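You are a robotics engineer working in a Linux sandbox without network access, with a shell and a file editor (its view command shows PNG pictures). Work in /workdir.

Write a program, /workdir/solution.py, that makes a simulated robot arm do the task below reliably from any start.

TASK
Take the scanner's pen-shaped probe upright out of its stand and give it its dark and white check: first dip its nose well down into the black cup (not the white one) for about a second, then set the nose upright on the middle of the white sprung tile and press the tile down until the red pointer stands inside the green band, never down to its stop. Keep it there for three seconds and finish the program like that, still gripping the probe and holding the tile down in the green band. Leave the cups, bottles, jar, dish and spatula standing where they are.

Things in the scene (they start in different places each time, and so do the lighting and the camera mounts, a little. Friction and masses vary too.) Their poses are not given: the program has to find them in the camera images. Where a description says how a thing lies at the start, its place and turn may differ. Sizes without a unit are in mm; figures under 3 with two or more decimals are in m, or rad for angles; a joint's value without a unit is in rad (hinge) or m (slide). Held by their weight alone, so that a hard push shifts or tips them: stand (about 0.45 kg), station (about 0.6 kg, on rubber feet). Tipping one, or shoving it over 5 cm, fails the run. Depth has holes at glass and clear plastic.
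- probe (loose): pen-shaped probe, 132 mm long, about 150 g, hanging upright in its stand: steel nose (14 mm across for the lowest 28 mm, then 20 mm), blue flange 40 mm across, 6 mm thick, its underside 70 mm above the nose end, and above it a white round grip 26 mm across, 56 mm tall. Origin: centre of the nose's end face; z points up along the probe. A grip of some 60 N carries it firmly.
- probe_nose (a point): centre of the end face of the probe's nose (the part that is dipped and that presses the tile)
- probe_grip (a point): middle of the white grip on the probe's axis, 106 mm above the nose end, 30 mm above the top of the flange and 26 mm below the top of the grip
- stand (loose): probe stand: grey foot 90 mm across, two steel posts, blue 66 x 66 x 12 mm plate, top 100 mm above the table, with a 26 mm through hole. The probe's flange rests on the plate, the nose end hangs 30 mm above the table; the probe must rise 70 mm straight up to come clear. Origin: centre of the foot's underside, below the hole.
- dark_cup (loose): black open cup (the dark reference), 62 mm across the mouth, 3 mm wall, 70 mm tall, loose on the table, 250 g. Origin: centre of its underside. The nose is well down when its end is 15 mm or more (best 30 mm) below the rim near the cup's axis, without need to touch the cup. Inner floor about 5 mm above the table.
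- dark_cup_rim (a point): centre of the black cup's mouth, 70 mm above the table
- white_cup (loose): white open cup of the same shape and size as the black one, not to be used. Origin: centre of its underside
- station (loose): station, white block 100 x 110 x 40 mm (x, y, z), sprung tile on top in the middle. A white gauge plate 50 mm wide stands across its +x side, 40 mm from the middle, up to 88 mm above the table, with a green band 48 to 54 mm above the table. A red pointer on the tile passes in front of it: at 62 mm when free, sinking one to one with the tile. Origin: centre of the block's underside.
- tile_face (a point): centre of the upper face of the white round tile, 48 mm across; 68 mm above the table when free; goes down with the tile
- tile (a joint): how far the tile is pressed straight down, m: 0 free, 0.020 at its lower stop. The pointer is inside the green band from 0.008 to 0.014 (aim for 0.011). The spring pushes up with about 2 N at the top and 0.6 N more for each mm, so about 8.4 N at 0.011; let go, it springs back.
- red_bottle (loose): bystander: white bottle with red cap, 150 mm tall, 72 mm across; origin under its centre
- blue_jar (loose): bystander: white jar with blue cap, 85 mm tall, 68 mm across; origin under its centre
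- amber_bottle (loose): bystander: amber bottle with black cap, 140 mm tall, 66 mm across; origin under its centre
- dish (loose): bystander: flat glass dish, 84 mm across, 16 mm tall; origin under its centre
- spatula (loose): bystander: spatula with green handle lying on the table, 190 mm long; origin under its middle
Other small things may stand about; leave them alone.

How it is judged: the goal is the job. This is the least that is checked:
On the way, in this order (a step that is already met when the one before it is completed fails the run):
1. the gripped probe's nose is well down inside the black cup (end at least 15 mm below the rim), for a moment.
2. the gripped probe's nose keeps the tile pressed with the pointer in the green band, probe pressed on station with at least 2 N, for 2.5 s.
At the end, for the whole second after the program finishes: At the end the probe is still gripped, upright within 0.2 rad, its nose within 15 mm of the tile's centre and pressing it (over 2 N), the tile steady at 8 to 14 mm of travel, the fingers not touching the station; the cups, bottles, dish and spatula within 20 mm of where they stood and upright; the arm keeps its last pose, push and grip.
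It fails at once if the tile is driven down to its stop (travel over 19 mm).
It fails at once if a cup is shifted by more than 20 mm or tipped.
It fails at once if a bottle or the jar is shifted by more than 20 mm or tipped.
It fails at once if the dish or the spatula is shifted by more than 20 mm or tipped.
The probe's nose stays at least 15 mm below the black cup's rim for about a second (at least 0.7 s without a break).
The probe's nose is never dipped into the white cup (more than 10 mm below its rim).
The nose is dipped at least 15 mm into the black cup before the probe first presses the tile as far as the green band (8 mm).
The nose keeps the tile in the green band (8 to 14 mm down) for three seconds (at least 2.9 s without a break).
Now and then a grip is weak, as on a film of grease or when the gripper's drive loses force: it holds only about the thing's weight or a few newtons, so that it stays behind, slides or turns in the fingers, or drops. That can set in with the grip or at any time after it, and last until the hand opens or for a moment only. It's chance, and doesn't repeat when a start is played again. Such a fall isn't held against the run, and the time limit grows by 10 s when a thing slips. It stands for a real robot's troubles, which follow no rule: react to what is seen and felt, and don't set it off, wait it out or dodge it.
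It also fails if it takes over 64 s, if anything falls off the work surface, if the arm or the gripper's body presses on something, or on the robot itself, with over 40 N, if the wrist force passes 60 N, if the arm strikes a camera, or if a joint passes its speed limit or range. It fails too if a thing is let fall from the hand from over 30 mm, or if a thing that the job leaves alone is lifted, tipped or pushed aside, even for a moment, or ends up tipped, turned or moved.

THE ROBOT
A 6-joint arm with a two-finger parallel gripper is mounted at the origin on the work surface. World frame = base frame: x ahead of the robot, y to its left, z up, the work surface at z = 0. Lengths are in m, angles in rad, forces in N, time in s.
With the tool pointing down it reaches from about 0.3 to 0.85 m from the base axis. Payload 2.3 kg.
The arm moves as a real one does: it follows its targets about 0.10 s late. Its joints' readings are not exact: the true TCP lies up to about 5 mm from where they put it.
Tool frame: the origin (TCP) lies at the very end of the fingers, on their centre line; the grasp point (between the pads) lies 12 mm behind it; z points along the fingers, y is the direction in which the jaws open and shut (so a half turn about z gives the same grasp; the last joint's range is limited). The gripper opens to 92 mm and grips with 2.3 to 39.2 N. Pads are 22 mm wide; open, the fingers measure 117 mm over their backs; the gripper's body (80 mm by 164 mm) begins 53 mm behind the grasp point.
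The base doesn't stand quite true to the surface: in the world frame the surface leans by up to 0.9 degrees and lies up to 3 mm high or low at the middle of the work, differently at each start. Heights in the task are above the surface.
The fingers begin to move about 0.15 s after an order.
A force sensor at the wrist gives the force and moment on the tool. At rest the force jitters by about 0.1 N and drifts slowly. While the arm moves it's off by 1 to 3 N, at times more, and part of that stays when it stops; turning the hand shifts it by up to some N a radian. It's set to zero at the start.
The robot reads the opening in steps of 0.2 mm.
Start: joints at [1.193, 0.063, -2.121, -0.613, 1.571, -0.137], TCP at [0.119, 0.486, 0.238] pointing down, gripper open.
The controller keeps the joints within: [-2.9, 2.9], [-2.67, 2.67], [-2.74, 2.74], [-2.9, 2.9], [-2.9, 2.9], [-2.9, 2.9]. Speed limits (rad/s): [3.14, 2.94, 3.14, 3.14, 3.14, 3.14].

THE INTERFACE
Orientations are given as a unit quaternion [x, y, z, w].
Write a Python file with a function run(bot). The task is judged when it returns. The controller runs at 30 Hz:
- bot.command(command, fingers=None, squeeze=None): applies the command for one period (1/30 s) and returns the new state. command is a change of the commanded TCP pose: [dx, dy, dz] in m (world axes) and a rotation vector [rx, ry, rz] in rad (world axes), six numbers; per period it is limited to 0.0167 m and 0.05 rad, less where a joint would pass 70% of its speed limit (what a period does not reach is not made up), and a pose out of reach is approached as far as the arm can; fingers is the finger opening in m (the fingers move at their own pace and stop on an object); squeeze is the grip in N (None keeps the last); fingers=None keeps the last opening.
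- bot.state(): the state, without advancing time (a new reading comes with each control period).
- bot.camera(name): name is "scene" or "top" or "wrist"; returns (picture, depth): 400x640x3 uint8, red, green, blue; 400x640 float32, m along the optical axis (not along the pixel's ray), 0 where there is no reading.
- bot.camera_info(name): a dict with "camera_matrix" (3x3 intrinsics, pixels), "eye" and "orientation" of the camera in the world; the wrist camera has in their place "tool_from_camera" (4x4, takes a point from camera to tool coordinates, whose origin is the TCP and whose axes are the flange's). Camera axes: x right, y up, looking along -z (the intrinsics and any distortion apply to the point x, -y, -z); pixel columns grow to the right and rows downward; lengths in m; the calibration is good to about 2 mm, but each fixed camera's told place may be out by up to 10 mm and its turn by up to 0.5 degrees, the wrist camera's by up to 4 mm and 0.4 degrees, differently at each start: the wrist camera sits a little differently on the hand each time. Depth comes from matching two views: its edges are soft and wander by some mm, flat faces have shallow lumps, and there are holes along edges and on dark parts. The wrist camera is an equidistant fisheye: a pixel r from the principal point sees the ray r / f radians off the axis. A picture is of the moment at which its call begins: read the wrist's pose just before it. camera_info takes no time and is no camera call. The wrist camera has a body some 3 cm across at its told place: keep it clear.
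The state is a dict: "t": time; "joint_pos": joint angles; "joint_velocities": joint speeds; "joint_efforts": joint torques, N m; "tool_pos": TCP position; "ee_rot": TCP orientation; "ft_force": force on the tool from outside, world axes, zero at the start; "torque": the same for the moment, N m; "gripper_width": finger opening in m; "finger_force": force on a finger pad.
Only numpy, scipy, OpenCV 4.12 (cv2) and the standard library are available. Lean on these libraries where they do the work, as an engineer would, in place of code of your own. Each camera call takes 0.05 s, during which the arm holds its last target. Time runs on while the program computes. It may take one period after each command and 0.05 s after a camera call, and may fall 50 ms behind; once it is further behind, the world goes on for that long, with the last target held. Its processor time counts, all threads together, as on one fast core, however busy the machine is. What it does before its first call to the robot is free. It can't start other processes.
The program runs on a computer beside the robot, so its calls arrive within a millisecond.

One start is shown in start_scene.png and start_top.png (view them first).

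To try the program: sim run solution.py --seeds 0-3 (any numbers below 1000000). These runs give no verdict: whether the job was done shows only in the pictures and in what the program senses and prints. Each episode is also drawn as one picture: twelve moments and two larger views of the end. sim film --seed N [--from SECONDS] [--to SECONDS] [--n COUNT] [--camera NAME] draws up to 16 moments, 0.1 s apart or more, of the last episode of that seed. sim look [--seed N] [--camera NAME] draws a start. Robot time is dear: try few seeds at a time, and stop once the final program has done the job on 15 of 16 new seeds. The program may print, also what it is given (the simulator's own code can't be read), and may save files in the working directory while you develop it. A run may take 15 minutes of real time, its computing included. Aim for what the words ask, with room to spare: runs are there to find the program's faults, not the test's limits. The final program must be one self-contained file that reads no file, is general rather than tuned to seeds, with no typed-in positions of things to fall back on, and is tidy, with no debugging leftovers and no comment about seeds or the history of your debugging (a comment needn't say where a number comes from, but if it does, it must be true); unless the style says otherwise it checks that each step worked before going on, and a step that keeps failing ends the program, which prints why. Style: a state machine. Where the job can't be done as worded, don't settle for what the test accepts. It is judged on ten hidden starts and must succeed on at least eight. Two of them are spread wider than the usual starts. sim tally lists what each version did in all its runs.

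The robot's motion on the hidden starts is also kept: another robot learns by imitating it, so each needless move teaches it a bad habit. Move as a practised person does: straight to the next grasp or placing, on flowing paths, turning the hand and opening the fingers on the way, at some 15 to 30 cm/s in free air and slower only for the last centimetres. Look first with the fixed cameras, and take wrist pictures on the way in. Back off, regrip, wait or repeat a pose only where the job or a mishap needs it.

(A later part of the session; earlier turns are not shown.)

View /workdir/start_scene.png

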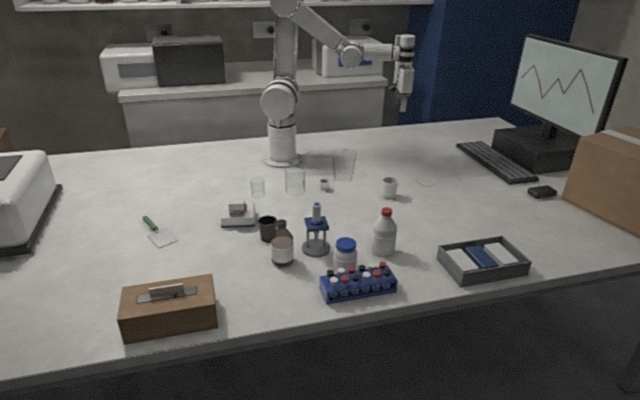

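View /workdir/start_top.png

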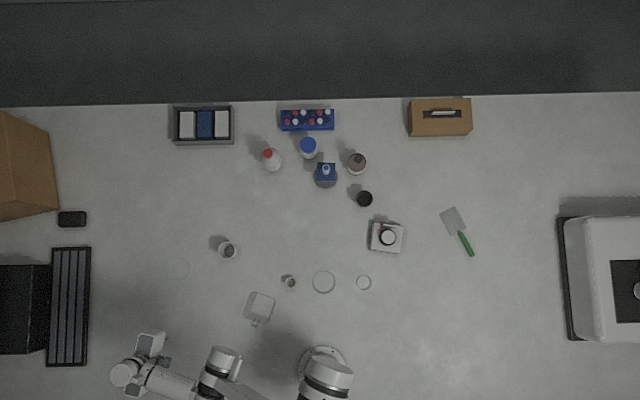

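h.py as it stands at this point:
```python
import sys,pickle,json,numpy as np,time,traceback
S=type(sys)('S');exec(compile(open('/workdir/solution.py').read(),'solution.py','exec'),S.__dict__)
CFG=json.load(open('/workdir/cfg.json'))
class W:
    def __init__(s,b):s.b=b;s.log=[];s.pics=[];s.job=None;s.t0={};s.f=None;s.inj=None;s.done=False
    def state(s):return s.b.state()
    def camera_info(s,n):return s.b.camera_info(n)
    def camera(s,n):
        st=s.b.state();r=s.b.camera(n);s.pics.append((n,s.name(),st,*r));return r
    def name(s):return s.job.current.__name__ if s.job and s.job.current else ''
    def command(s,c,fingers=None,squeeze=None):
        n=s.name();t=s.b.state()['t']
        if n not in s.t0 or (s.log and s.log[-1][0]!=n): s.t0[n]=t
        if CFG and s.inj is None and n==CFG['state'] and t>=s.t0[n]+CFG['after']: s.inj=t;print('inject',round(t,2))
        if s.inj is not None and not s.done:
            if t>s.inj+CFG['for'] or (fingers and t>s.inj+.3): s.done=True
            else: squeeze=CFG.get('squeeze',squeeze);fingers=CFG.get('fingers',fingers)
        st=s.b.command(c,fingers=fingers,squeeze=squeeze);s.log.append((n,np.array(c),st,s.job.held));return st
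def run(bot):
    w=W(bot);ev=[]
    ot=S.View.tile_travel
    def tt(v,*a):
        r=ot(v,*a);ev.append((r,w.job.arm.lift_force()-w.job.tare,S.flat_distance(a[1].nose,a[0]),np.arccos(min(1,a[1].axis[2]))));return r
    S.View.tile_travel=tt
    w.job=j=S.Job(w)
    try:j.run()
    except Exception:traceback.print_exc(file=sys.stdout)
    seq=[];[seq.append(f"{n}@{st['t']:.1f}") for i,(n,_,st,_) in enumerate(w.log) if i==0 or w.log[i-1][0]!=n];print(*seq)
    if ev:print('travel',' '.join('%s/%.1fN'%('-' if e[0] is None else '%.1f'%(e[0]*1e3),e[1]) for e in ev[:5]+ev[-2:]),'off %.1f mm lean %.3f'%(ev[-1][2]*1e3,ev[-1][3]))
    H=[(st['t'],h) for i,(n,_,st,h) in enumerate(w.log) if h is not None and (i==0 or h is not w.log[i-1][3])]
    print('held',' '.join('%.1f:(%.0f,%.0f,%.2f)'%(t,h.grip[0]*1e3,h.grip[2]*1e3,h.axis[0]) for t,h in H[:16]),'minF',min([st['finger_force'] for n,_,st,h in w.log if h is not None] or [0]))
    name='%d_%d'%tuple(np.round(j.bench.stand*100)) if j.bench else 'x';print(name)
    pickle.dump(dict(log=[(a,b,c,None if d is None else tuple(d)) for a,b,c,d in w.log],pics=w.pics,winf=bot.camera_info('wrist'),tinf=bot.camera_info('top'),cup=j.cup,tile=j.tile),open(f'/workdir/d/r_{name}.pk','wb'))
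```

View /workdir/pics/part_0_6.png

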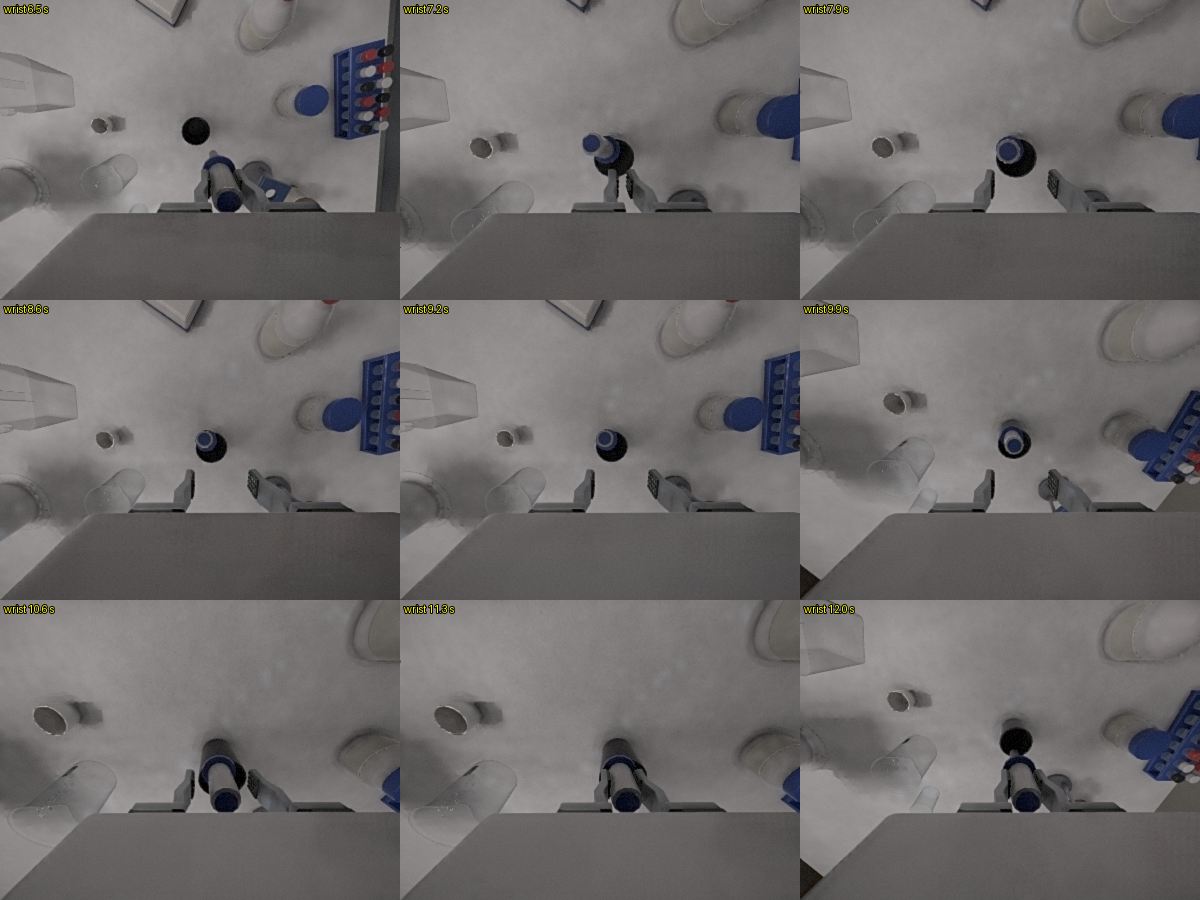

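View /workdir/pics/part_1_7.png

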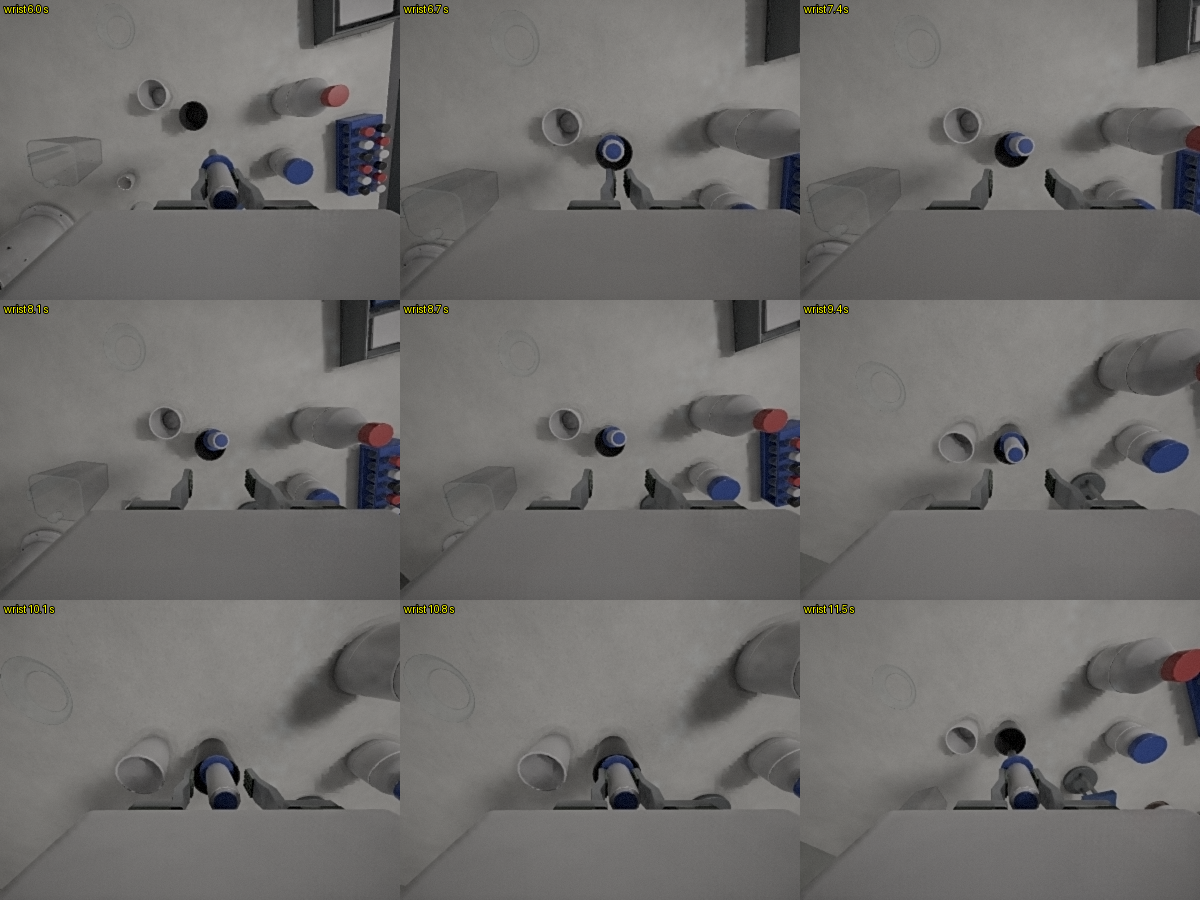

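```bash
cd /workdir; rm d/r_60_-1.pk d/r_66_-13.pk; sed -i "s/pics=w.pics,/pics=[(a,b,c,d,e) if k<30 else (a,b,c,None,None) for k,(a,b,c,d,e) in enumerate([p for i,p in enumerate(w.pics) if p[1]!='hold' or w.pics[i-1][1]!='hold' or i==len(w.pics)-1][-34:])],/" h.py; sed -i 's/if k<30 else/if k<34 else/' h.py
echo '{"state":"lift","after":0.0,"for":100,"fingers":0.027}' > cfg.json; sim run h.py --seeds 8
echo '{"state":"to_cup","after":0.3,"for":0.3,"fingers":0.034}' > cfg.json; sim run h.py --seeds 0-3
```

```text
seed 8: ran (19.34 s, 0.16 s of it while the program computed)
  peaks (forces smoothed over 0.04 s; joint_speed as a share of its limit): {'wrist_N': 5.86, 'joint_speed': 0.24}
  printed:
    inject 4.54
    5.0 s, lift: the probe slides in the fingers
    Done after 18.0 s: probe dipped, tile held in the green band.
    approach@0.3 grip@4.0 lift@4.6 regrip@5.1 grip@5.8 lift@6.9 to_cup@7.6 dip@9.5 to_tile@10.4 press@12.6 hold@13.9
    travel 7.3/6.6N 10.2/8.1N 10.2/8.1N 10.2/8.1N 10.1/8.1N 10.2/8.1N 10.2/8.1N off 0.4 mm lean 0.003
    held 4.5:(0,-12,0.00) 5.1:(0,5,0.00) 6.8:(0,-12,0.00) 7.4:(-0,-11,0.01) 14.0:(-1,-14,0.00) minF 0.0
    54_-15
seed 8 drawn, picture: /workdir/pics/film_19_8.png
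1 run
seed 0: ran (8.96 s, 0.39 s of it while the program computed)
  peaks (forces smoothed over 0.04 s; joint_speed as a share of its limit): {'wrist_N': 2.37, 'joint_speed': 0.23}
  printed:
    inject 5.6
    6.2 s, to_cup: the probe has left the fingers
    7.7 s, approach: there is no room or reach to grip the probe where it is
    Giving up in 'approach': there is no room or reach to grip the probe where it is
    approach@0.3 grip@3.9 lift@4.6 to_cup@5.3 search@6.2
    held 4.5:(0,-12,0.00) 4.6:(0,-11,-0.00) minF 0.0
    69_1
seed 1: ran (22.15 s, 0.33 s of it while the program computed)
  peaks (forces smoothed over 0.04 s; joint_speed as a share of its limit): {'wrist_N': 6.66, 'joint_speed': 0.41}
  printed:
    inject 3.85
    4.5 s, to_cup: the probe has left the fingers
    Done after 20.8 s: probe dipped, tile held in the green band.
    approach@0.3 grip@2.2 lift@2.9 to_cup@3.6 search@4.5 approach@5.9 grip@8.5 lift@9.1 to_cup@9.8 dip@13.7 to_tile@14.6 press@16.2 hold@17.5
    travel 9.7/7.6N 9.6/7.7N 10.5/8.2N 10.6/8.2N 10.6/8.3N 10.6/8.4N 10.5/8.3N off 0.5 mm lean 0.002
    held 2.8:(0,-12,0.00) 2.9:(-0,-10,0.01) 9.0:(0,-12,-0.75) 9.1:(0,-10,-0.75) minF 0.0
    40_37
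seed 2: ran (28.86 s, 0.72 s of it while the program computed)
  peaks (forces smoothed over 0.04 s; joint_speed as a share of its limit): {'wrist_N': 34.18, 'joint_speed': 0.43}
  printed:
    inject 4.62
    5.2 s, to_cup: the probe has left the fingers
    10.1 s, grip: the hand pushes against something
    15.7 s, grip: the hand pushes against something
    21.6 s, grip: the hand pushes against something
    27.5 s, grip: the hand pushes against something
    Giving up in 'grip': the hand pushes against something
    approach@0.3 grip@3.0 lift@3.6 to_cup@4.4 search@5.3 approach@7.3 grip@10.0 back_off@10.1 search@10.6 approach@13.6 grip@15.6 back_off@15.8 search@16.3 approach@19.4 grip@21.5 back_off@21.7 search@22.2 approach@25.3 grip@27.4
    held 3.5:(0,-12,0.00) minF 0.0
    47_15
seed 3: stopped at 9.12 s: the arm or the gripper's body pressed on something with over 40 N (gripper body/arm wrist3 on dark_cup_c1) (9.12 s, 0.28 s of it while the program computed)
  peaks (forces smoothed over 0.04 s; joint_speed as a share of its limit): {'wrist_N': 42.99, 'joint_speed': 0.33}
  printed:
    inject 4.88
    5.5 s, to_cup: the probe has left the fingers
    9.1 s, approach: the hand pushes against something
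seed 0 drawn, picture: /workdir/pics/film_23_0.png
seed 1 drawn, picture: /workdir/pics/film_23_1.png
seed 2 drawn, picture: /workdir/pics/film_23_2.png
seed 3 drawn, picture: /workdir/pics/film_23_3.png
4 run
```

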